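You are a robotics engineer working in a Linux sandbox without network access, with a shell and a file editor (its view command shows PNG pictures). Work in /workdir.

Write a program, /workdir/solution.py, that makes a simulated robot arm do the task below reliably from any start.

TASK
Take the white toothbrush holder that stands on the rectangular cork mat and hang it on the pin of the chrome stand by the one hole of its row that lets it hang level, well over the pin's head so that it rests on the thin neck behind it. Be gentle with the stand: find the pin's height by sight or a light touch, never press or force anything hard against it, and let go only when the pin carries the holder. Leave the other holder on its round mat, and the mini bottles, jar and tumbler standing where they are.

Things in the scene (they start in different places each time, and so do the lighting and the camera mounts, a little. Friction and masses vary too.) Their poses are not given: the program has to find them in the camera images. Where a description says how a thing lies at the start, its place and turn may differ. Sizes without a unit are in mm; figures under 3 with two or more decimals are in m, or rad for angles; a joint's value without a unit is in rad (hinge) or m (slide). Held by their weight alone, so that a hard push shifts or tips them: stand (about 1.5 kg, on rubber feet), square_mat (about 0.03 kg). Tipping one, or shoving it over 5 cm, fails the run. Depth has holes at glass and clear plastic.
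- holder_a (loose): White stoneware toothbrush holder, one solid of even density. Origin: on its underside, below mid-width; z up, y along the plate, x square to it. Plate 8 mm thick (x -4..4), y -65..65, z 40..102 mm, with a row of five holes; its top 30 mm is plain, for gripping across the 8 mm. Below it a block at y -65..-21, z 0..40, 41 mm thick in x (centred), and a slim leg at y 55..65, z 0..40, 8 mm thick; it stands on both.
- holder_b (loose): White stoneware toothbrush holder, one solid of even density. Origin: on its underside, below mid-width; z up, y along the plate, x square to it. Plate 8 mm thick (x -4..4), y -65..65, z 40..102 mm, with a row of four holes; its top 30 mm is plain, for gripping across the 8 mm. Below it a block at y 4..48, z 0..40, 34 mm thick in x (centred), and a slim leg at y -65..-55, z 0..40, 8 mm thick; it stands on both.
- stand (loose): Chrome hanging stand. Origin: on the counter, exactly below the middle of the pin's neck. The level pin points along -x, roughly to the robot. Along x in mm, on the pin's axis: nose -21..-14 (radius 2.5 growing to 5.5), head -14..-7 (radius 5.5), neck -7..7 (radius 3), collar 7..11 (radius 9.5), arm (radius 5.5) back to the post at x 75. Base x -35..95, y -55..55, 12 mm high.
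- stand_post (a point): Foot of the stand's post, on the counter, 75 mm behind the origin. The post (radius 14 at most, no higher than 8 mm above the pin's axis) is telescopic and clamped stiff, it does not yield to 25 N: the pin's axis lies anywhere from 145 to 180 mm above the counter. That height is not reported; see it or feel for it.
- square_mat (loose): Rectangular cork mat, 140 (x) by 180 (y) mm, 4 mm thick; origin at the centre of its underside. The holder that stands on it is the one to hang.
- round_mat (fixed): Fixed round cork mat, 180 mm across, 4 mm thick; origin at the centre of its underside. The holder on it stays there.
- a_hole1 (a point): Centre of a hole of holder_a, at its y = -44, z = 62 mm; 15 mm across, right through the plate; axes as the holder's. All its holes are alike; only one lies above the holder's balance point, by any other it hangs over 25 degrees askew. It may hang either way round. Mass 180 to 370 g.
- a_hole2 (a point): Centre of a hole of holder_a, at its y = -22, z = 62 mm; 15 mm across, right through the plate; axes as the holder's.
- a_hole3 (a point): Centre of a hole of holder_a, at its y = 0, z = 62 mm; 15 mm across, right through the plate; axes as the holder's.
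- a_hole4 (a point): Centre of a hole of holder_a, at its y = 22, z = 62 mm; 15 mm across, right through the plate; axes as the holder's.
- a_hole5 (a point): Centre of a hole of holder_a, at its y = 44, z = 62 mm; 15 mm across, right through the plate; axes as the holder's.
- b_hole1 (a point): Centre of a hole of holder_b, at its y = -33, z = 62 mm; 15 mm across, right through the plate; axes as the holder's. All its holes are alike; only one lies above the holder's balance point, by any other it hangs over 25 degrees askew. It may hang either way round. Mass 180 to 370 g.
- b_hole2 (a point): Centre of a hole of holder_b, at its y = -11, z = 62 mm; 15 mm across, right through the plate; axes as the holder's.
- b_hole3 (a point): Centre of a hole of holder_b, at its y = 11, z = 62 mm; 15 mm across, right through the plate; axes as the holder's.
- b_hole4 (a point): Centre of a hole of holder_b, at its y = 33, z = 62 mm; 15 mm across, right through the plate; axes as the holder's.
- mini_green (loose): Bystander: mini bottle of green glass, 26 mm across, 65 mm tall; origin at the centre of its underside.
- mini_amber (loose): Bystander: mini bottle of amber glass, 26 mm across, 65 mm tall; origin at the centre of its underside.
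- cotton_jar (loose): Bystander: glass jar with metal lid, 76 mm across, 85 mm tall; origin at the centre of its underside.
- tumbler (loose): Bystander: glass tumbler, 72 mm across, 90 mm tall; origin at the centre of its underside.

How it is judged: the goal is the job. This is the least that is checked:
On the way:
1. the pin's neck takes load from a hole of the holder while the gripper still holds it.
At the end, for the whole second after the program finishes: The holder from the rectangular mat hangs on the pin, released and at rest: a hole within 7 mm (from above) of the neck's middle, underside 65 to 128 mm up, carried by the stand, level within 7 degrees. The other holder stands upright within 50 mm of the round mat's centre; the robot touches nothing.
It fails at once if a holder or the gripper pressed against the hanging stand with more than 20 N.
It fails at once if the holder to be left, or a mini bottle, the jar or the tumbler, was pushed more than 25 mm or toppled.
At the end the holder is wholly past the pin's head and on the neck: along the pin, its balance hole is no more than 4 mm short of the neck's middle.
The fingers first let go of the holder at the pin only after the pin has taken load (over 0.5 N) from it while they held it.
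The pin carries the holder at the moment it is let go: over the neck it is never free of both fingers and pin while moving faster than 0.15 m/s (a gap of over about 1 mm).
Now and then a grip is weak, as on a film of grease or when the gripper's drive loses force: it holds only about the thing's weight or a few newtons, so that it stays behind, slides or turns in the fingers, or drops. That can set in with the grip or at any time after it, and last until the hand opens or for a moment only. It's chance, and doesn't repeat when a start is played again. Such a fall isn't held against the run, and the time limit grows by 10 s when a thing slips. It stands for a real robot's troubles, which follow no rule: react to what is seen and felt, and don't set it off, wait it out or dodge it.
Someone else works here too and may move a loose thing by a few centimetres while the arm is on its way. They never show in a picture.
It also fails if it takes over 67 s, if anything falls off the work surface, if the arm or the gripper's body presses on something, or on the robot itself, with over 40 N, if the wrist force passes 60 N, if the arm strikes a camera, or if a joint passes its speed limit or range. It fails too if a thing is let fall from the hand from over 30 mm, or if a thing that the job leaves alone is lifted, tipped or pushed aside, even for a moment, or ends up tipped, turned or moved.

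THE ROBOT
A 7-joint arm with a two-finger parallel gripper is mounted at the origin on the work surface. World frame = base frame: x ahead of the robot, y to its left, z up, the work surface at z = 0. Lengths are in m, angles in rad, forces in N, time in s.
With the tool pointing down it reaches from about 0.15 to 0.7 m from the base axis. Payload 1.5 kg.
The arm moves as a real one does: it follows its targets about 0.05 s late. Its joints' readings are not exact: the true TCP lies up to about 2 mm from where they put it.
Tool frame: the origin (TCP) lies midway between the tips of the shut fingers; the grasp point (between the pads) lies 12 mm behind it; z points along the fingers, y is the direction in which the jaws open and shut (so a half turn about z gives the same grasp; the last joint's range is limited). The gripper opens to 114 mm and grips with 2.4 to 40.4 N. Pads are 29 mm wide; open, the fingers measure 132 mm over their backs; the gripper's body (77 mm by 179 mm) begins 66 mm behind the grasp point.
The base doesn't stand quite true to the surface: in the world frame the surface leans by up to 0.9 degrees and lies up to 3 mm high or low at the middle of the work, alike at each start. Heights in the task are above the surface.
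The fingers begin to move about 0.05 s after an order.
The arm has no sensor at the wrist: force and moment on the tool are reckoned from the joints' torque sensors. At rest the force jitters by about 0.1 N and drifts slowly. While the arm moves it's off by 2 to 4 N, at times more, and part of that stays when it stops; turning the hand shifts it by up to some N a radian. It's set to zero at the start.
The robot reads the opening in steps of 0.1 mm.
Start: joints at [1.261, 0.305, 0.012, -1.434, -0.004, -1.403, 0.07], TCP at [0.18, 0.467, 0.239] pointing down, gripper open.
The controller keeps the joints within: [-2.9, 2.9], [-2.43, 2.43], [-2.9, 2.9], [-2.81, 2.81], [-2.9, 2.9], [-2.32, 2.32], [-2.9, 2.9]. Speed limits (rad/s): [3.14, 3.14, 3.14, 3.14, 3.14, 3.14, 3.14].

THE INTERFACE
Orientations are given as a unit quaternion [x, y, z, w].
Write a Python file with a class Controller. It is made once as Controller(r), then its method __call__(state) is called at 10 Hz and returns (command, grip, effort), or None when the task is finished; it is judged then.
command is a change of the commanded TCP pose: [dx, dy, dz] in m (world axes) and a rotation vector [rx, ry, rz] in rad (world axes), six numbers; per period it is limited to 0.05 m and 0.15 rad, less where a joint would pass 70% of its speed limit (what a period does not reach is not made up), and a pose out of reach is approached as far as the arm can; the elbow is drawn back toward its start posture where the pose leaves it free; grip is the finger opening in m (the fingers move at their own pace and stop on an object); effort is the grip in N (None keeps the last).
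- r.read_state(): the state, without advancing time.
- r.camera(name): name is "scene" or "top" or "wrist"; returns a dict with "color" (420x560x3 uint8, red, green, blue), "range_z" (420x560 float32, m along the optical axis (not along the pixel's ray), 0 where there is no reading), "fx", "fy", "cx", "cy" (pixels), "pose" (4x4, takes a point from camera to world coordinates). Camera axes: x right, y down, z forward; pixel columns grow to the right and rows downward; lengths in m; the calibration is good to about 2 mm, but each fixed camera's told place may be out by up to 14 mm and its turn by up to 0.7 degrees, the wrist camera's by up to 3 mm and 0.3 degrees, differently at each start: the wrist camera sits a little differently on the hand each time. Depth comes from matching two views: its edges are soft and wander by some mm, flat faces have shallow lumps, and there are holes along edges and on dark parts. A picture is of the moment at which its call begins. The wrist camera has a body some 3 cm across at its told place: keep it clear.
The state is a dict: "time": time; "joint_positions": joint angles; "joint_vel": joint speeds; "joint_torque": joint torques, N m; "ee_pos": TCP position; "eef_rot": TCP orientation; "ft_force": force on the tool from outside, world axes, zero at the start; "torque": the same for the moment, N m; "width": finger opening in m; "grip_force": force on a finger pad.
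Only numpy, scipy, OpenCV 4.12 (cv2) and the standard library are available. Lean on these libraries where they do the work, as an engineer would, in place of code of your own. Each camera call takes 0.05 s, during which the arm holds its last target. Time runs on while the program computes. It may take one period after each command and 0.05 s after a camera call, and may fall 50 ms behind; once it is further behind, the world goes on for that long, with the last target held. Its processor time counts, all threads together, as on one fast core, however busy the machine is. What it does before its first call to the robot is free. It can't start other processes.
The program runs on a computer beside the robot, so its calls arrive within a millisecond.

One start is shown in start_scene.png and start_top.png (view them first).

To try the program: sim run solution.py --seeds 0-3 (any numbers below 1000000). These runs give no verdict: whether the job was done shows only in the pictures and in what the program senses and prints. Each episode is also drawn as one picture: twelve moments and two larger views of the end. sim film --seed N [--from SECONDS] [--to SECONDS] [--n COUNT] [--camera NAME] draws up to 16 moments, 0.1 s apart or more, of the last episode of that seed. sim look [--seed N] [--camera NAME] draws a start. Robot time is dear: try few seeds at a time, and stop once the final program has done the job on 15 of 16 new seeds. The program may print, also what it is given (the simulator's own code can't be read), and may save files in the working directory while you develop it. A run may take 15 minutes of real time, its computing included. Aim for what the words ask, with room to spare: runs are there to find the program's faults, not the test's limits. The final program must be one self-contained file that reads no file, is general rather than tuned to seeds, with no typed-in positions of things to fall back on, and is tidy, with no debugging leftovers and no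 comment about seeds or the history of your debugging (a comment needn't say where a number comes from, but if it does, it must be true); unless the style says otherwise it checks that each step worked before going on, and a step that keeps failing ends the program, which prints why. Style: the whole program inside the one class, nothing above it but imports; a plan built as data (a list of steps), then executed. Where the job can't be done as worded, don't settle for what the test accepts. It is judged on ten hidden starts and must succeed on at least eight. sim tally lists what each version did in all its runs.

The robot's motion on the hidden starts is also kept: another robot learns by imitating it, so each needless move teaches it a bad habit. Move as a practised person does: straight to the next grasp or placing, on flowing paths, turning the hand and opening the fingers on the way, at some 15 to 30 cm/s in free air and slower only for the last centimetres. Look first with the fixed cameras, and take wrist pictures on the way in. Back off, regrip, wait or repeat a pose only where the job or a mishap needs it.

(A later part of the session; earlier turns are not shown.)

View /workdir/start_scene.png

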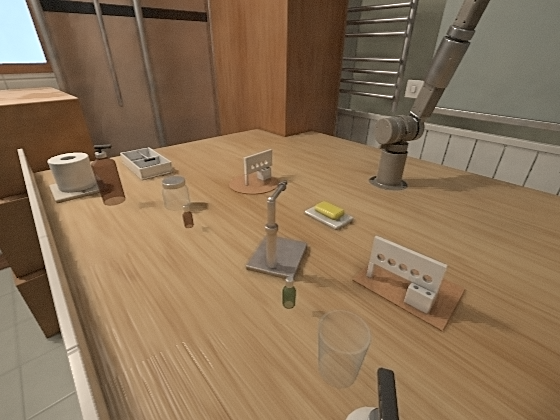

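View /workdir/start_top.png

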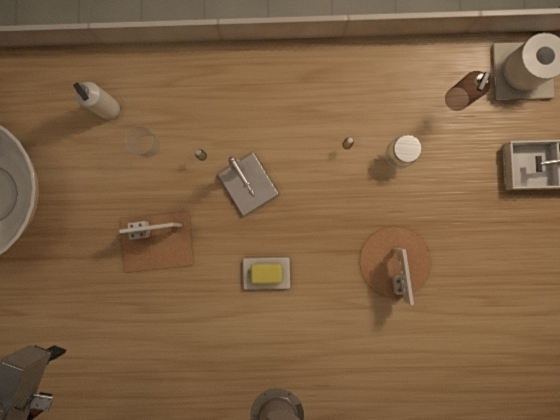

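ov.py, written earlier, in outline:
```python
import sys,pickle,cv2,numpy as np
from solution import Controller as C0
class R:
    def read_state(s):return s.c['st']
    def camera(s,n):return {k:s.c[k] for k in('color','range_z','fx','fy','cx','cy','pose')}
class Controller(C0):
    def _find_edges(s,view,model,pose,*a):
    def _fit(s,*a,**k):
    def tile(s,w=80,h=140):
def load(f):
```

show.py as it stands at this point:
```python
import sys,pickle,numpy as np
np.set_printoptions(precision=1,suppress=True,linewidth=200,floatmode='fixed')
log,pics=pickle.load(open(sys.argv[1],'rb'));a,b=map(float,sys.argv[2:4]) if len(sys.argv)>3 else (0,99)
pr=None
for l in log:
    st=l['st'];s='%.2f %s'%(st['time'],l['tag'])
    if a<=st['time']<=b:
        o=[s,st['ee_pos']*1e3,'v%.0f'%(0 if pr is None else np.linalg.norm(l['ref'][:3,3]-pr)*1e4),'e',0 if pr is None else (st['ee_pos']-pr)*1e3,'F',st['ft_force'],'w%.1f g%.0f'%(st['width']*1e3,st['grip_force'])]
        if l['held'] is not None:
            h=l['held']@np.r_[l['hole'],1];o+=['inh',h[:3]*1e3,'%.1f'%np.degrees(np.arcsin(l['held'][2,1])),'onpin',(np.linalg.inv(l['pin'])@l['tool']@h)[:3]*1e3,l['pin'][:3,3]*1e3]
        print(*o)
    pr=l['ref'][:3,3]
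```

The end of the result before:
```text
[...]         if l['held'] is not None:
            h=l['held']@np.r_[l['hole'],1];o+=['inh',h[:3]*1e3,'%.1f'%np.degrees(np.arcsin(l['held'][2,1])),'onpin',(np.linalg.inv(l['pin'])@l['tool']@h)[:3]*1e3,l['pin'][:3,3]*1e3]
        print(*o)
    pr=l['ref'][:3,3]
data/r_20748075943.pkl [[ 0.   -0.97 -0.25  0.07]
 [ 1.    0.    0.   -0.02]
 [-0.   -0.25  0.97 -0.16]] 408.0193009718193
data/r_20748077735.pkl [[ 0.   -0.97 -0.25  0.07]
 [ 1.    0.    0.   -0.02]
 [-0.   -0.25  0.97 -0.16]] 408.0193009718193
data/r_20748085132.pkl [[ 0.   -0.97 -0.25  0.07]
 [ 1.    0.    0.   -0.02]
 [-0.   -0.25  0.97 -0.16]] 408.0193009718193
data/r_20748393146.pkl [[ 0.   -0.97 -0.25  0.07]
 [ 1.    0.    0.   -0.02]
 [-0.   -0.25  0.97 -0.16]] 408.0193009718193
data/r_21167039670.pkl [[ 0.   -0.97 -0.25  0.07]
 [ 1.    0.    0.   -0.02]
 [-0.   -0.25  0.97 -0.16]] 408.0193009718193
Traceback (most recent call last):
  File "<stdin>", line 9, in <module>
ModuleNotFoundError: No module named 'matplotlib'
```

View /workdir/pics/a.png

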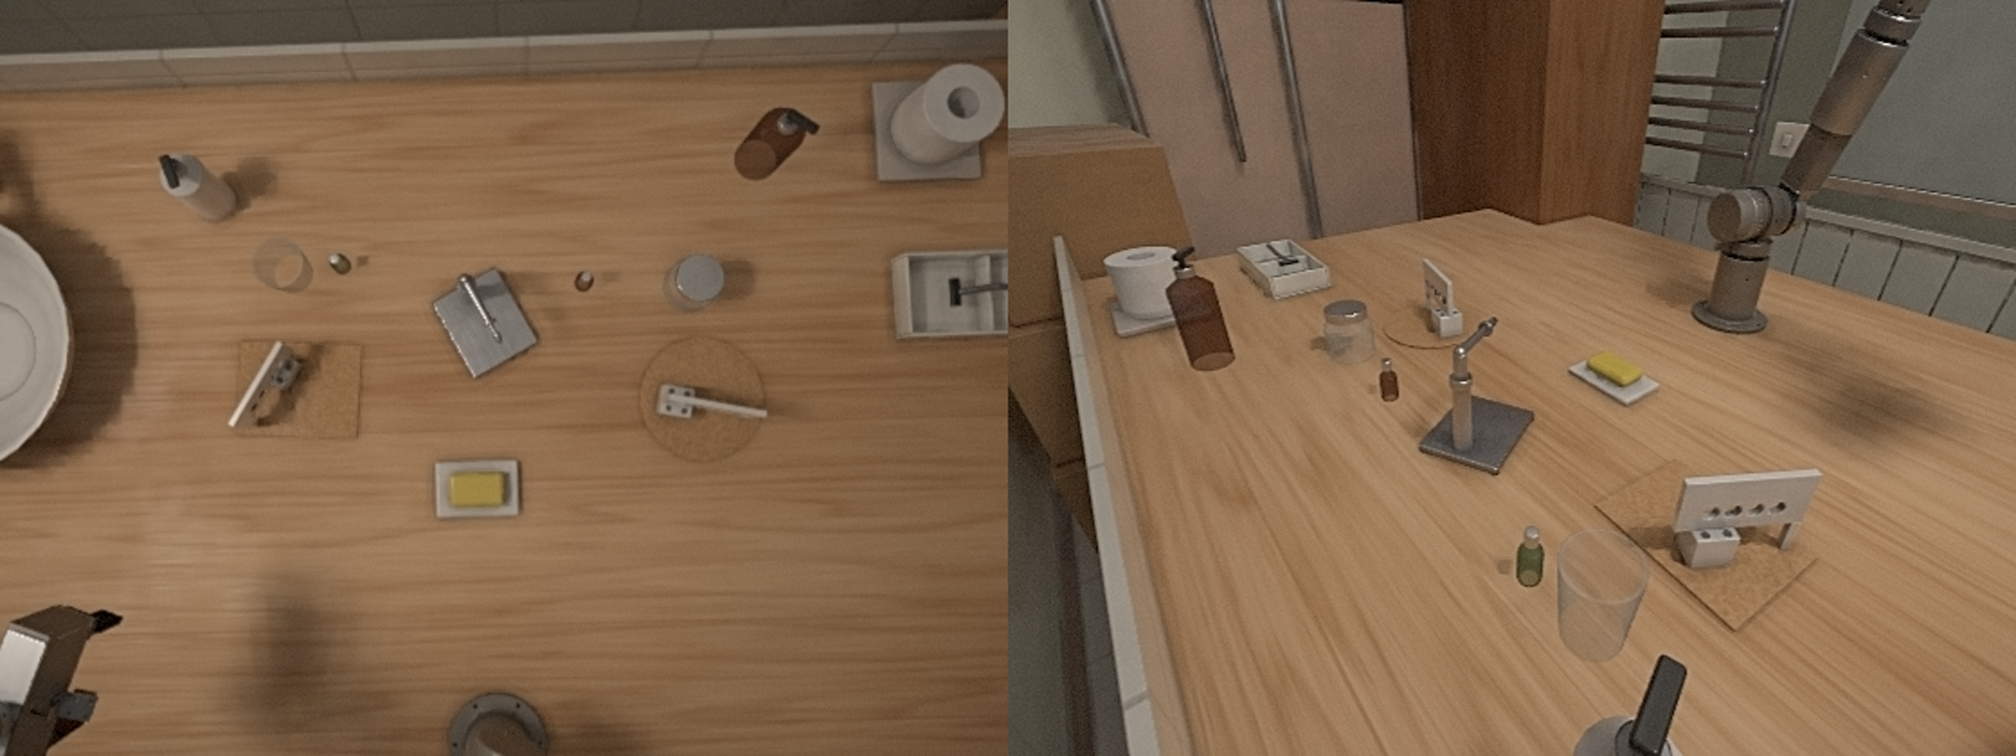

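```bash
cd /workdir && python3 - <<'E'
from ov import *
import glob
F=sorted(glob.glob('data/r_*.pkl'));T=[];S=[]
for f in F[2:]:
    log,pics,C,at=load(f);c=[p for p in pics if p['name']=='wrist' and p['st']['width']<.011][0];v=at(c)
    T.append(v.color[...,::-1]);print(f,C._apply(c['est']['held'],C.kind.hole)*1e3)
    v=at(pics[2]);S.append(v.color[...,::-1])
    x,y,z=cv2.split(v.in_tool);m=(v.range_z>0)&(z<.02)
    im=np.full((420,560,3),255,np.uint8)
    for X,Z in zip(x[m],z[m]):cv2.circle(im,(int(200+X*3000),int(360+Z*3000)),0,(0,0,0))
    cv2.line(im,(0,360),(560,360),(0,0,255));cv2.line(im,(200,0),(200,420),(0,0,255));T[-1]=np.vstack([T[-1],S[-1],im])
cv2.imwrite('pics/a.png',np.hstack(T))
E
```

View /workdir/pics/a.png

```text
data/r_20748085132.pkl [-0.07 -0.44 20.51]
data/r_20748393146.pkl [-0.59 -0.21 19.88]
data/r_21167039670.pkl [-0.66 -0.19 18.38]
```

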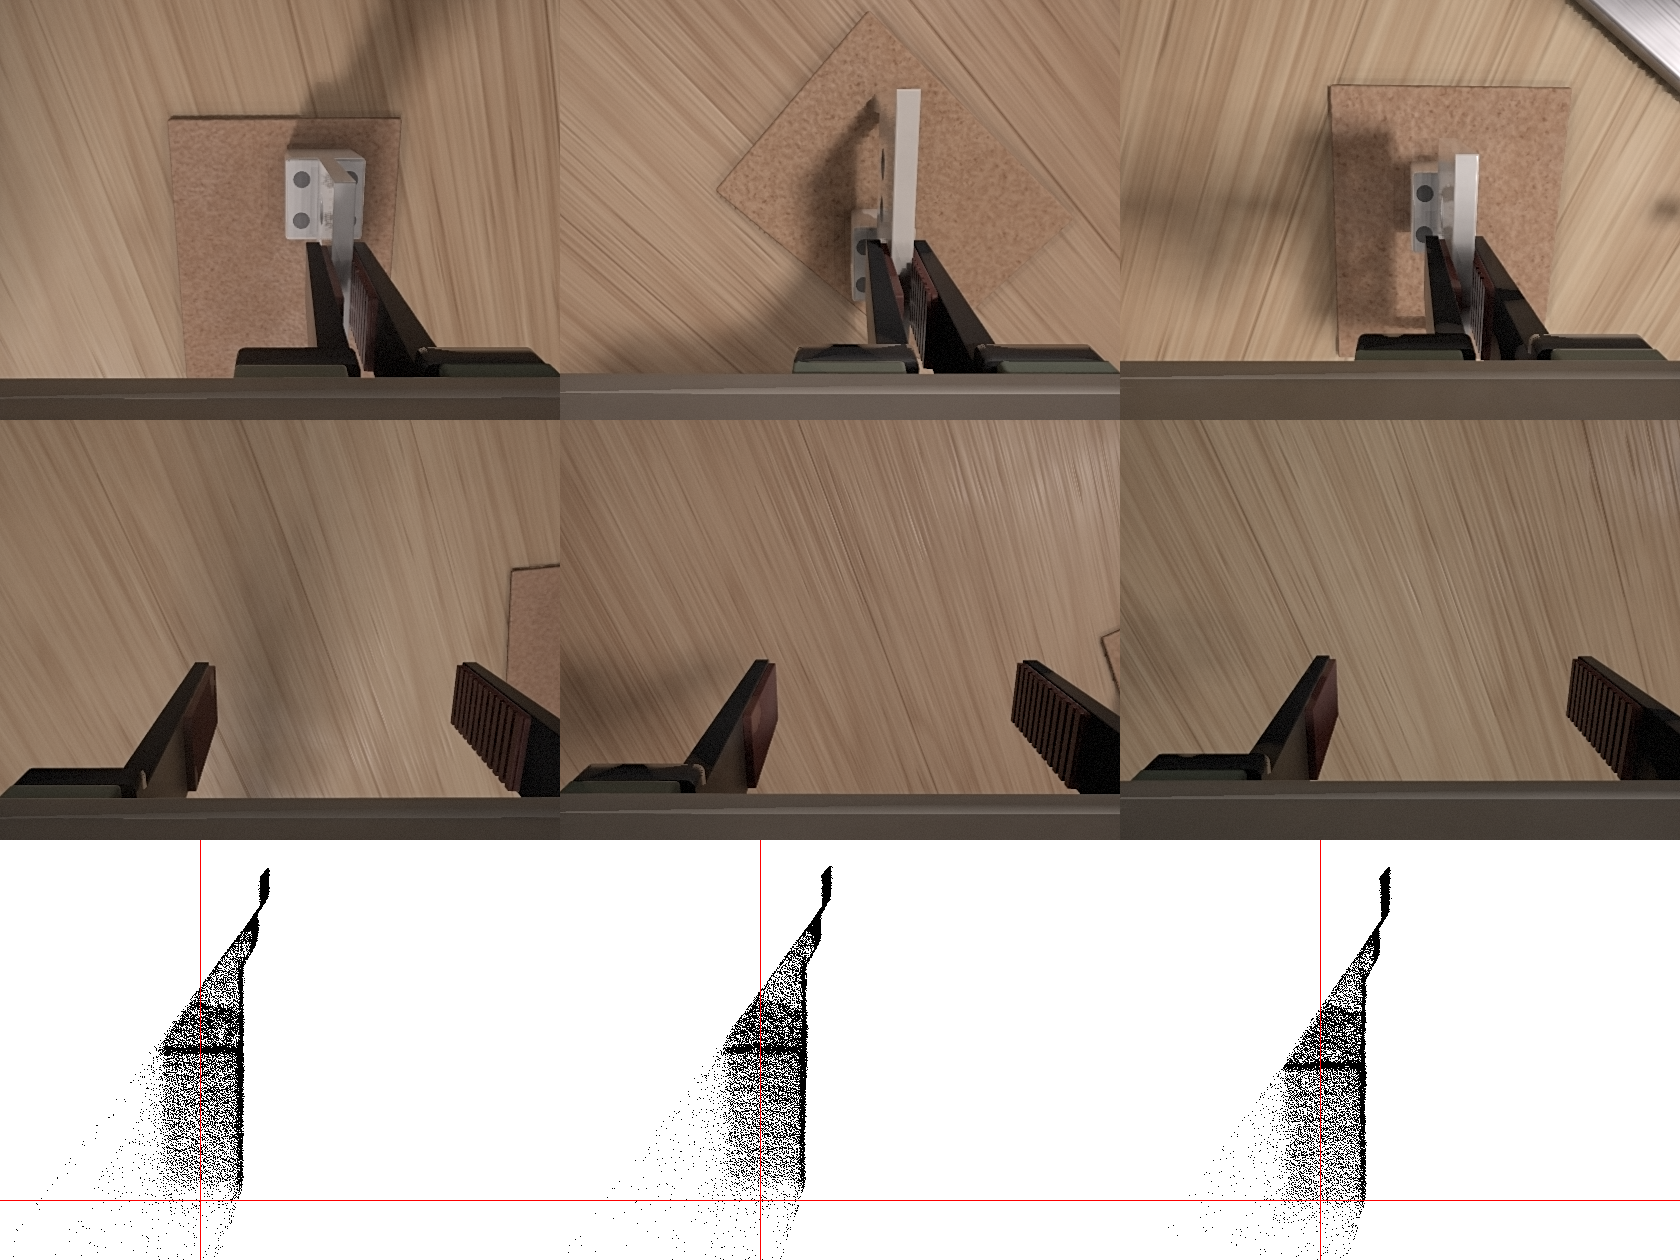

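```bash
cd /workdir && cat > ft.py <<'E'
from ov import *
import glob
L=[]
for f in sorted(glob.glob('old/s_*')+glob.glob('data/s_*')):
    d=pickle.load(open(f,'rb'));L.append((f[-9:],dict(d['wrist'],st=d['state'])))
for f in sorted(glob.glob('data/r_*.pkl.000')):P=pickle.load(open(f,'rb'));L.append((f,P[2]))
O=[]
for f,c in L:
    r=R();r.c=c;C=Controller(r);v=C._look('wrist');x,y,z=cv2.split(v.in_tool);w=c['st']['width']/2
    T=np.linalg.inv(v.tool)@v.pose;eye=T[:3,3]
    def hit(u,row,X):
        d=np.c_[(u-v.cx)/v.fx,(row-v.cy)/v.fy,np.ones(len(u))]@T[:3,:3].T;return eye[2]+d[:,2]*(X-eye[0])/d[:,0]
    m=(v.range_z>0)&(abs(x)<.02)&(z<-.01)&(z>-.04)&(abs(y)>w+.002)&(abs(y)<w+.008)
    Xf=np.median(x[m&(x>.008)])
    out=[]
    for sg in(-1,1):
        p=C._project(v,C._apply(v.tool,[(Xf,sg*(w+.005),0)]))[0];u=int(p[0]);g=v.color[int(p[1])-14:int(p[1])+14,u-1:u+2].astype(float).mean((1,2));k=np.argmin(np.diff(g))+.5+int(p[1])-14
        out.append(hit(np.array([u]),np.array([k]),Xf)[0])
    zz=z[(v.range_z>0)&(abs(x)<.009)&(abs(z+.049)<.009)];zs=zz[::max(1,len(zz)//400)];cnt=(abs(zs[:,None]-zs)<.001).sum(1);led=zs[cnt.argmax()]
    mm=(v.range_z>0)&(abs(x)<.009)&(abs(z-led)<.001)
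    O.append(np.array([Xf,*out,led,np.median(zz)])*1e3);print(f,O[-1],len(zz),mm.sum(),np.percentile(y[mm],[10,50,90])*1e3,w)
O=np.array(O);print(O.mean(0),O.std(0));t=O[:,1:3].mean(1);print((t-O[:,3]).mean(),(t-O[:,3]).std())
E
python3 ft.py; python3 show.py data/r_21167039670.pkl 2.5 14
```

```text
94558.pkl [ 13.8   -0.35  -1.34 -49.92 -49.59] 3429 1015 [-58.52  57.06  60.46] 0.05712
48788.pkl [ 12.92   3.46   1.15 -47.43 -47.87] 3367 1026 [-59.56  57.02  59.64] 0.05712
38481.pkl [ 11.13   2.04   2.32 -47.44 -48.01] 3608 1098 [-60.45  56.    58.84] 0.05712
54402.pkl [ 12.51   4.62   3.59 -45.79 -46.52] 3383 1065 [-58.75  57.55  60.65] 0.05712
27349.pkl [ 14.22   1.01   2.61 -47.7  -48.18] 3429 1029 [-59.63  56.38  59.24] 0.05712
63442.pkl [ 13.16   0.16   1.73 -48.28 -48.59] 3429 953 [-59.69  56.46  59.1 ] 0.05712
20763.pkl [ 15.39   0.21  -0.8  -49.7  -49.55] 3447 954 [-60.68  55.77  58.65] 0.05712
23062.pkl [ 14.69   0.96   2.58 -48.12 -48.33] 3397 973 [-59.06  57.45  59.86] 0.05712
66006.pkl [ 15.98   1.13   0.1  -48.69 -49.02] 3223 903 [-60.45  55.23  58.11] 0.05712
48795.pkl [ 14.12  -0.01  -4.75 -50.05 -49.75] 3165 1021 [-57.32  59.26  61.68] 0.05712
01014.pkl [ 13.62  -1.12  -0.85 -50.   -49.99] 3428 1001 [-59.52  55.9   59.09] 0.05712
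95233.pkl [ 11.37   1.36   2.91 -47.7  -48.02] 2976 849 [-57.19  59.13  62.16] 0.05712
02822.pkl [ 14.34   1.98  -0.34 -48.49 -48.88] 3372 982 [-59.01  57.05  59.56] 0.05712
65602.pkl [ 10.63  -0.31  -0.04 -49.56 -49.64] 3790 1047 [-60.59  55.47  58.36] 0.05712
82584.pkl [ 14.39   1.83   0.81 -48.08 -48.33] 3340 1017 [-58.41  57.46  60.54] 0.05712
32212.pkl [ 13.03   0.55  -1.7  -49.49 -49.36] 3189 962 [-58.3   57.58  60.33] 0.05712
64264.pkl [ 14.17   1.16   1.45 -47.73 -48.2 ] 3296 1017 [-58.66  56.53  59.9 ] 0.05712
05750.pkl [ 14.71   3.57   3.87 -46.59 -46.93] 3105 1039 [-57.44  59.06  61.8 ] 0.05712
20015.pkl [ 13.83   2.15  -0.16 -48.01 -48.22] 3119 994 [-57.29  58.29  61.2 ] 0.05712
47503.pkl [ 12.86   1.04   1.32 -48.21 -48.06] 3230 1071 [-57.92  58.2   61.12] 0.05712
75091.pkl [ 13.92  -0.71  -1.7  -50.2  -49.87] 3548 1087 [-58.2   57.66  60.36] 0.05712
07751.pkl [ 13.78   2.27   2.56 -47.95 -48.33] 3418 995 [-60.96  54.71  57.82] 0.05712
74072.pkl [ 14.93   0.26   0.55 -49.35 -49.13] 3462 973 [-59.52  56.57  59.38] 0.05712
88927.pkl [ 11.76   0.3   -4.3  -50.24 -49.58] 3112 963 [-57.46  58.98  61.87] 0.05712
00101.pkl [ 11.92   1.1    2.66 -47.49 -47.77] 3437 1040 [-58.43  57.33  60.71] 0.05712
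11983.pkl [ 11.26   1.69   0.71 -48.67 -48.68] 3458 1110 [-58.79  57.21  60.18] 0.05712
95582.pkl [ 13.78  -1.58  -1.31 -50.12 -49.74] 3291 1040 [-58.91  57.3   60.42] 0.05712
18778.pkl [ 12.06   0.73   1.01 -48.67 -49.07] 3489 1010 [-61.01  55.4   58.34] 0.05712
67625.pkl [ 11.61  -0.52   1.   -49.16 -48.93] 3189 977 [-58.05  58.53  61.69] 0.05712
04547.pkl [ 15.58   2.33   1.29 -47.4  -47.88] 3091 976 [-58.04  58.07  60.74] 0.05712
41755.pkl [ 13.27  -1.38  -1.11 -50.54 -50.18] 3271 1035 [-57.77  58.65  61.24] 0.05712
26544.pkl [ 14.55   1.35   1.64 -47.13 -47.48] 3372 994 [-58.47  57.2   59.64] 0.05712
83659.pkl [ 13.56  -0.94  -0.66 -49.66 -49.78] 3339 1001 [-59.64  56.04  59.  ] 0.05712
data/r_20748075943.pkl.000 [ 12.48   0.85   1.05 -47.65 -48.07] 3317 999 [-52.46  51.73  54.5 ] 0.051
data/r_20748077735.pkl.000 [ 12.62  -2.01  -3.05 -51.16 -50.87] 3438 1072 [-52.5   51.6   54.26] 0.051
data/r_20748085132.pkl.000 [ 13.68  -1.25  -1.05 -50.01 -49.95] 3248 1047 [-52.4   51.63  54.19] 0.051
data/r_20748393146.pkl.000 [ 14.51  -1.08  -0.87 -50.15 -50.13] 3371 981 [-52.43  51.03  53.79] 0.051
data/r_21167039670.pkl.000 [ 14.48   4.3    4.52 -44.92 -46.69] 3056 889 [-53.19  51.3   54.36] 0.051
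[ 13.44   0.82   0.46 -48.62 -48.77] [1.3  1.58 2.07 1.37 1.02]
49.25647076620601 0.5266321666207097
2.59 reach [428.1  59.8 228.0] v260 e [-8.1 11.4  0.7] F [1.1 0.4 0.6] w50.0 g0
2.69 reach [441.9  38.0 227.1] v260 e [-8.1 11.7  0.8] F [ 1.5  1.2 -0.1] w50.0 g0
2.79 reach [455.6  15.0 226.2] v260 e [-8.1 10.7  1.1] F [ 1.7 -0.6 -0.6] w50.0 g0
2.89 reach [469.0  -7.0 225.2] v260 e [-8.3 10.8  1.2] F [ 1.1 -0.2  0.0] w50.0 g0
2.99 reach [482.7 -28.7 223.9] v260 e [-8.3 11.1  1.3] F [ 0.1 -0.1  0.5] w50.0 g0
3.09 reach [496.5 -50.5 222.6] v260 e [-8.3 11.4  1.4] F [ 1.4  0.1 -0.6] w50.0 g0
3.19 reach [510.2 -72.2 221.0] v260 e [-8.2 11.7  1.6] F [0.9 0.4 1.5] w50.0 g0
3.29 reach [524.0 -94.0 219.3] v260 e [-8.0 12.0  1.7] F [2.0 0.4 1.0] w50.0 g0
3.39 reach [ 537.8 -115.8  217.2] v260 e [-7.9 12.2  1.9] F [ 2.4 -0.4  1.1] w50.0 g0
3.49 reach [ 551.7 -137.3  214.9] v260 e [-7.7 12.6  2.1] F [-0.4 -0.6  0.5] w50.0 g0
3.64 reach [ 565.5 -158.8  212.7] v260 e [-7.5 13.0  3.2] F [1.4 1.4 1.0] w50.0 g0
3.79 reach [ 579.6 -181.9  209.0] v180 e [-6.9 11.7  3.6] F [ 1.5 -1.1  1.4] w50.0 g0
3.94 reach [ 590.8 -200.9  203.1] v168 e [-6.8  5.3  4.4] F [ 0.2 -0.7  0.6] w50.0 g0
4.09 reach [ 601.8 -209.4  193.5] v252 e [-3.2  5.5  7.2] F [-0.2 -0.1  1.7] w50.0 g0
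4.24 reach [ 609.3 -212.7  175.7] v255 e [ 4.5 -0.1 14.5] F [ 2.2 -1.4  4.6] w50.0 g0
4.39 reach [ 610.2 -211.8  150.4] v199 e [ 5.3 -0.6 14.7] F [ 1.4 -1.6  2.4] w50.0 g0
4.54 reach [ 610.2 -210.5  126.9] v133 e [ 5.2  0.0 11.0] F [ 2.4 -2.0  2.1] w50.0 g0
4.69 reach [ 609.7 -209.3  109.7] v89 e [4.6 0.9 7.1] F [ 2.9 -0.5  3.3] w50.0 g0
4.84 reach [ 609.4 -206.7   97.5] v40 e [4.2 3.3 3.9] F [1.8 0.9 1.5] w50.0 g0
4.94 reach [ 607.4 -206.6   90.3] v31 e [2.1 3.4 0.7] F [ 0.5 -0.6  0.6] w50.0 g0
5.04 reach [ 609.0 -207.9   86.8] v19 e [3.6 2.0 0.2] F [ 1.2 -2.1  0.5] w50.0 g0
5.14 grip [ 608.0 -208.3   84.5] v0 e [ 2.6  1.6 -0.1] F [ 1.7 -2.2 -0.2] w50.0 g0
5.24 grip [ 606.5 -208.4   83.2] v0 e [ 1.2  1.5 -1.5] F [ 0.6 -1.0  0.7] w47.5 g0
5.34 grip [ 607.1 -208.9   82.5] v0 e [ 1.8  0.9 -2.1] F [ 1.7  0.5 -0.9] w37.7 g0
5.44 grip [ 606.6 -209.0   81.7] v0 e [ 1.3  0.8 -2.9] F [ 1.4 -0.3  0.1] w26.6 g0
5.54 grip [ 606.2 -209.1   81.0] v0 e [ 0.9  0.8 -3.6] F [ 1.0 -1.5  0.2] w15.4 g0
5.64 carry [ 605.4 -209.1   81.0] v50 e [ 0.0  0.8 -3.6] F [ 0.4 -1.1  0.0] w7.9 g40 inh [-0.2  0.6 18.4] -0.5 onpin [  19.9 -196.0  -93.4] [639.3 -15.7 158.4]
5.84 carry [ 605.6 -208.1   83.0] v100 e [ 0.3  1.8 -6.7] F [ 1.5 -0.3 -4.0] w7.9 g40 inh [-0.2  0.7 18.4] -0.5 onpin [  19.9 -194.9  -91.5] [639.3 -15.7 158.4]
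5.99 carry [ 604.3 -208.2   90.8] v150 e [-0.6  1.5 -8.8] F [ 0.1 -0.4 -2.8] w7.9 g40 inh [-0.3  0.7 18.4] -0.4 onpin [  18.7 -195.3  -83.6] [639.3 -15.7 158.4]
6.14 carry [ 605.8 -208.6  105.1] v200 e [ 2.0  0.0 -9.4] F [ 4.4 -0.8 -5.6] w7.9 g40 inh [-0.3  0.7 18.4] -0.4 onpin [  20.4 -195.1  -69.3] [639.3 -15.7 158.4]
6.29 carry [ 603.9 -207.1  122.9] v238 e [  3.5  -1.8 -11.0] F [ 3.4 -1.0 -4.6] w7.9 g40 inh [-0.3  0.7 18.4] -0.4 onpin [  18.2 -194.0  -51.5] [639.3 -15.7 158.4]
6.39 carry [ 597.3 -204.3  144.0] v196 e [  4.6  -7.0 -10.9] F [ 1.1 -1.2 -4.5] w7.9 g40 inh [-0.3  0.7 18.4] -0.4 onpin [  11.1 -192.8  -30.4] [639.3 -15.7 158.4]
6.49 carry [ 590.6 -196.6  164.7] v188 e [  8.3 -10.2  -2.8] F [ 0.4 -2.6 -1.1] w7.9 g40 inh [-0.3  0.7 18.4] -0.4 onpin [   2.8 -187.1   -9.7] [639.3 -15.7 158.4]
6.59 carry [ 580.1 -183.1  174.7] v224 e [ 9.9 -9.6  1.1] F [ 1.2 -0.3 -2.1] w7.9 g40 inh [-0.3  0.7 18.4] -0.4 onpin [ -11.0 -176.8    0.1] [639.3 -15.7 158.4]
6.69 carry [ 565.2 -167.8  177.7] v259 e [ 10.1 -10.9   2.9] F [ 1.5 -1.8 -3.0] w7.9 g40 inh [-0.3  0.7 18.4] -0.4 onpin [ -29.5 -166.1    3.0] [639.3 -15.7 158.4]
6.79 carry [ 550.0 -149.4  178.2] v259 e [  9.0 -14.2   3.3] F [-0.3 -2.4 -2.7] w7.9 g40 inh [-0.3  0.7 18.4] -0.4 onpin [ -49.1 -152.6    3.4] [639.3 -15.7 158.4]
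6.89 carry [ 537.9 -125.2  178.5] v259 e [  5.7 -14.4   3.3] F [ 0.0 -1.0 -1.3] w7.9 g40 inh [-0.3  0.7 18.4] -0.4 onpin [ -67.3 -132.6    3.4] [639.3 -15.7 158.4]
6.99 carry [533.0 -99.4 179.0] v248 e [  3.0 -14.5   3.5] F [-1.2 -1.7 -3.0] w7.9 g40 inh [-0.3  0.7 18.4] -0.4 onpin [ -79.0 -109.2    3.6] [639.3 -15.7 158.4]
7.09 carry [534.3 -72.5 179.3] v247 e [  1.1 -12.2   3.5] F [-0.9 -0.7 -3.2] w7.9 g40 inh [-0.1  0.6 18.4] -0.6 onpin [-91.4 -83.9  10.6] [645.7 -16.4 151.4]
7.24 carry [538.7 -53.5 179.1] v253 e [ -4.0 -15.8   6.2] F [ 0.8 -4.8 -1.1] w7.9 g40 inh [-0.2  0.6 18.4] -0.6 onpin [-92.2 -64.6  10.3] [645.6 -16.4 151.3]
7.39 carry [549.0 -29.8 177.2] v225 e [ -4.3 -15.0   5.7] F [-0.2 -2.4 -2.7] w7.9 g40 inh [-0.1  0.6 18.4] -0.7 onpin [-88.5 -38.9   8.0] [645.5 -16.5 151.3]
7.54 carry [559.9  -6.0 175.7] v144 e [-8.1 -8.3  4.9] F [-2.6 -1.6 -1.9] w7.9 g40 inh [-0.0  0.6 18.5] -0.7 onpin [-84.4 -12.8   6.2] [645.3 -16.6 151.3]
7.69 carry [572.8   5.8 174.1] v154 e [-9.4  4.7  3.8] F [-4.8  2.0 -3.1] w7.9 g40 inh [ 0.1  0.6 18.5] -0.8 onpin [-75.2   2.8   4.4] [645.3 -16.6 151.3]
7.84 carry [586.3  -1.1 173.3] v103 e [-10.8   2.1   3.3] F [-5.4  0.9 -3.1] w7.9 g40 inh [ 0.1  0.6 18.5] -0.8 onpin [-60.5  -0.1   3.6] [645.2 -16.7 151.3]
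7.99 carry [598.2  -4.7 172.3] v69 e [-8.7  1.4  2.4] F [-4.7  0.1 -1.5] w7.9 g40 inh [-0.0  0.6 18.5] -0.8 onpin [-48.1  -0.7   2.5] [645.2 -16.7 151.3]
8.14 carry [607.4  -6.6 171.4] v2 e [-6.1  1.4  1.6] F [-3.3  0.2 -2.1] w7.9 g40 inh [-0.1  0.6 18.4] -0.7 onpin [-38.5  -0.1   1.6] [645.0 -16.6 151.4]
8.29 thread [613.2  -6.9 170.1] v39 e [-0.5  1.2  0.3] F [ 1.6 -0.9 -0.4] w7.9 g40 inh [-0.1  0.6 18.4] -0.7 onpin [-32.7   1.1   0.3] [645.0 -16.6 151.4]
8.39 thread [616.3  -7.2 169.4] v41 e [-1.1  2.0 -0.4] F [-0.4  0.6 -2.7] w7.9 g40 inh [-0.3  0.5 18.3] -0.5 onpin [-29.6   1.4  -0.3] [645.1 -16.5 151.5]
8.54 thread [618.6  -9.0 169.7] v41 e [-2.8  1.1 -0.1] F [-2.3 -0.5 -2.8] w7.9 g40 inh [-0.3  0.6 18.3] -0.4 onpin [-27.1   0.3  -0.0] [645.1 -16.6 151.5]
8.69 thread [624.5 -10.4 169.6] v39 e [-0.8  0.7 -0.1] F [ 0.1 -0.9 -1.8] w7.9 g40 inh [-0.2  0.5 18.3] -0.5 onpin [-20.7   0.5  -0.2] [645.0 -16.5 151.5]
8.84 thread [627.8 -11.6 169.3] v41 e [-1.2  0.5 -0.5] F [ 0.6  0.5 -2.9] w7.9 g40 inh [-0.2  0.5 18.4] -0.5 onpin [-17.4   0.1  -0.6] [645.1 -16.5 151.5]
8.99 thread [633.4 -12.1 169.4] v40 e [ 0.5  1.1 -0.5] F [ 0.0 -0.1 -1.8] w7.9 g40 inh [-0.2  0.5 18.4] -0.5 onpin [-11.7   1.2  -0.5] [645.1 -16.5 151.5]
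9.14 thread [634.7 -13.2 169.5] v40 e [-2.1  0.9 -0.4] F [ 0.3  0.8 -2.0] w7.9 g40 inh [-0.1  0.6 18.5] -0.7 onpin [-10.3   0.4  -0.5] [645.1 -16.5 151.5]
9.29 thread [640.8 -14.8 169.6] v20 e [ 0.1  0.5 -0.4] F [-0.7 -0.4 -1.9] w7.9 g40 inh [-0.1  0.6 18.5] -0.7 onpin [-4.0  0.5 -0.4] [645.1 -16.5 151.5]
9.44 thread [643.1 -14.9 169.3] v20 e [ 0.5  0.8 -0.7] F [-0.6 -0.5 -2.6] w7.9 g40 inh [-0.1  0.6 18.5] -0.7 onpin [-1.7  0.9 -0.7] [645.1 -16.5 151.5]
9.59 seat [644.6 -15.8 169.6] v15 e [ 0.1  0.5 -0.5] F [ 1.1  0.6 -3.9] w7.9 g40 inh [-0.1  0.5 18.5] -0.6 onpin [-0.0  0.4 -0.4] [645.1 -16.5 151.5]
9.74 seat [645.7 -16.0 169.2] v15 e [1.1 0.3 0.7] F [-0.0  0.1 -3.3] w7.9 g40 inh [-0.2  0.5 18.4] -0.5 onpin [ 1.0  0.5 -0.8] [645.1 -16.5 151.5]
9.89 seat [647.5 -16.0 168.9] v5 e [2.9 0.2 2.0] F [-0.1 -1.6 -2.8] w7.9 g40 inh [-0.2  0.5 18.4] -0.6 onpin [ 2.9  0.9 -1.0] [645.1 -16.5 151.5]
10.04 seat [646.7 -15.9 167.2] v5 e [2.1 0.3 0.7] F [ 1.5 -0.1 -2.7] w7.9 g40 inh [-0.1  0.5 18.5] -0.6 onpin [ 2.1  0.8 -2.8] [645.1 -16.5 151.5]
10.19 seat [646.1 -16.0 166.0] v5 e [ 1.5  0.3 -0.0] F [ 1.5  0.8 -1.7] w7.9 g41 inh [-0.2  0.5 18.4] -0.6 onpin [ 1.4  0.5 -4.0] [645.1 -16.5 151.5]
10.34 seat [646.1 -16.0 165.8] v5 e [1.5 0.2 0.3] F [1.3 0.9 1.4] w7.9 g42 inh [-0.3  0.5 18.4] -0.5 onpin [ 1.4  0.5 -4.1] [645.1 -16.5 151.5]
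10.49 release [646.1 -16.0 165.6] v0 e [1.5 0.2 0.6] F [0.1 1.4 4.9] w7.9 g44 inh [-0.2  0.5 18.4] -0.6 onpin [ 1.5  0.5 -4.3] [645.1 -16.5 151.5]
10.64 release [645.1 -15.7 165.6] v0 e [0.5 0.5 0.6] F [-1.4  2.2  8.0] w10.3 g4 inh [-0.2  0.5 18.4] -0.6 onpin [ 0.4  0.5 -4.3] [645.1 -16.5 151.5]
10.74 release [640.9 -14.6 165.5] v0 e [-3.7  1.6  0.5] F [-8.8  1.9 11.9] w20.0 g6 inh [-0.2  0.5 18.4] -0.6 onpin [-4.2  0.5 -4.4] [645.1 -16.5 151.5]
10.84 release [637.7 -13.7 166.3] v50 e [-6.9  2.5  1.4] F [-13.2   3.6  16.7] w31.0 g8 inh [-0.2  0.5 18.4] -0.6 onpin [-7.7  0.5 -3.6] [645.1 -16.5 151.5]
10.94 release [638.1 -13.9 169.2] v100 e [-6.4  2.4 -0.7] F [-10.8   1.9  15.7] w42.3 g7 inh [-0.2  0.5 18.4] -0.6 onpin [-7.1  0.5 -0.7] [645.1 -16.5 151.5]
11.04 release [648.4 -15.0 171.9] v138 e [ 3.9  1.3 -8.0] F [ 9.4 -0.1 -3.2] w49.0 g0 inh [-0.2  0.5 18.4] -0.6 onpin [3.6 2.1 2.0] [645.1 -16.5 151.5]
11.14 release [644.0 -16.6 182.1] v108 e [ -0.5  -0.0 -11.6] F [ 1.2  1.0 -0.1] w49.9 g0 inh [-0.2  0.5 18.4] -0.6 onpin [-0.6 -0.4 12.2] [645.1 -16.5 151.5]
11.24 release [643.1 -17.0 193.7] v84 e [ -1.4  -0.4 -10.8] F [ 0.6  0.3 -0.6] w50.0 g0 inh [-0.2  0.5 18.4] -0.6 onpin [-1.4 -1.0 23.8] [645.1 -16.5 151.5]
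11.34 release [645.7 -16.8 204.5] v65 e [ 1.3 -0.0 -8.4] F [-0.1 -1.0  0.5] w50.0 g0 inh [-0.2  0.5 18.4] -0.6 onpin [ 1.2  0.1 34.6] [645.1 -16.5 151.5]
11.44 release [645.4 -16.8 213.5] v6 e [ 1.0  0.1 -5.8] F [-0.8 -0.1 -0.4] w50.0 g0 inh [-0.2  0.5 18.4] -0.6 onpin [ 1.0  0.1 43.7] [645.1 -16.5 151.5]
11.54 inspect [644.9 -16.9 218.6] v0 e [ 0.6 -0.1 -1.4] F [ 1.5 -0.1  0.6] w50.0 g0 inh [-0.2  0.5 18.4] -0.6 onpin [ 0.6 -0.1 48.7] [645.1 -16.5 151.5]
11.69 inspect [645.0 -16.5 218.9] v0 e [ 0.7  0.3 -1.1] F [ 0.5 -0.3  0.6] w50.0 g0 inh [-0.2  0.5 18.4] -0.6 onpin [ 0.6  0.4 49.0] [645.1 -16.5 151.5]
11.84 inspect [645.1 -16.6 219.4] v0 e [ 0.8  0.3 -0.5] F [ 0.3 -0.1  0.5] w50.0 g0 inh [-0.2  0.5 18.4] -0.6 onpin [ 0.7  0.4 49.5] [645.1 -16.5 151.5]
11.99 inspect [645.2 -16.6 219.9] v0 e [ 0.9  0.2 -0.1] F [-0.7 -0.4  0.9] w50.0 g0 inh [-0.2  0.5 18.4] -0.6 onpin [ 0.8  0.4 50.0] [645.1 -16.5 151.5]
12.14 inspect [645.3 -16.6 220.1] v0 e [0.9 0.2 0.2] F [-0.1 -0.6  0.0] w50.0 g0 inh [-0.2  0.5 18.4] -0.6 onpin [ 0.9  0.3 50.2] [645.1 -16.5 151.5]
12.29 inspect [645.4 -16.7 220.3] v0 e [1.0 0.2 0.3] F [ 0.2 -0.5  0.1] w50.0 g0 inh [-0.2  0.5 18.4] -0.6 onpin [ 1.0  0.3 50.4] [645.1 -16.5 151.5]
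12.44 inspect [645.5 -16.7 220.5] v0 e [1.1 0.1 0.5] F [ 0.4 -0.5  1.0] w50.0 g0 inh [-0.2  0.5 18.4] -0.6 onpin [ 1.1  0.3 50.6] [645.1 -16.5 151.5]
12.59 inspect [645.5 -16.7 220.7] v0 e [1.2 0.1 0.8] F [ 0.8 -0.7  0.9] w50.0 g0 inh [-0.2  0.5 18.4] -0.6 onpin [ 1.2  0.3 50.8] [645.1 -16.5 151.5]
12.74 inspect [645.2 -16.8 220.5] v0 e [0.9 0.1 0.6] F [ 0.9 -0.4 -0.5] w50.0 g0 inh [-0.2  0.5 18.4] -0.6 onpin [ 0.9  0.2 50.7] [645.1 -16.5 151.5]
12.89 inspect [644.7 -16.8 220.0] v0 e [ 0.3  0.1 -0.0] F [ 1.8 -0.0 -0.3] w50.0 g0 inh [-0.2  0.5 18.4] -0.6 onpin [ 0.3  0.1 50.1] [645.1 -16.5 151.5]
13.04 inspect [644.5 -16.8 219.7] v0 e [ 0.1  0.1 -0.3] F [1.3 0.2 0.2] w50.0 g0 inh [-0.2  0.5 18.4] -0.6 onpin [ 0.1  0.0 49.8] [645.1 -16.5 151.5]
```

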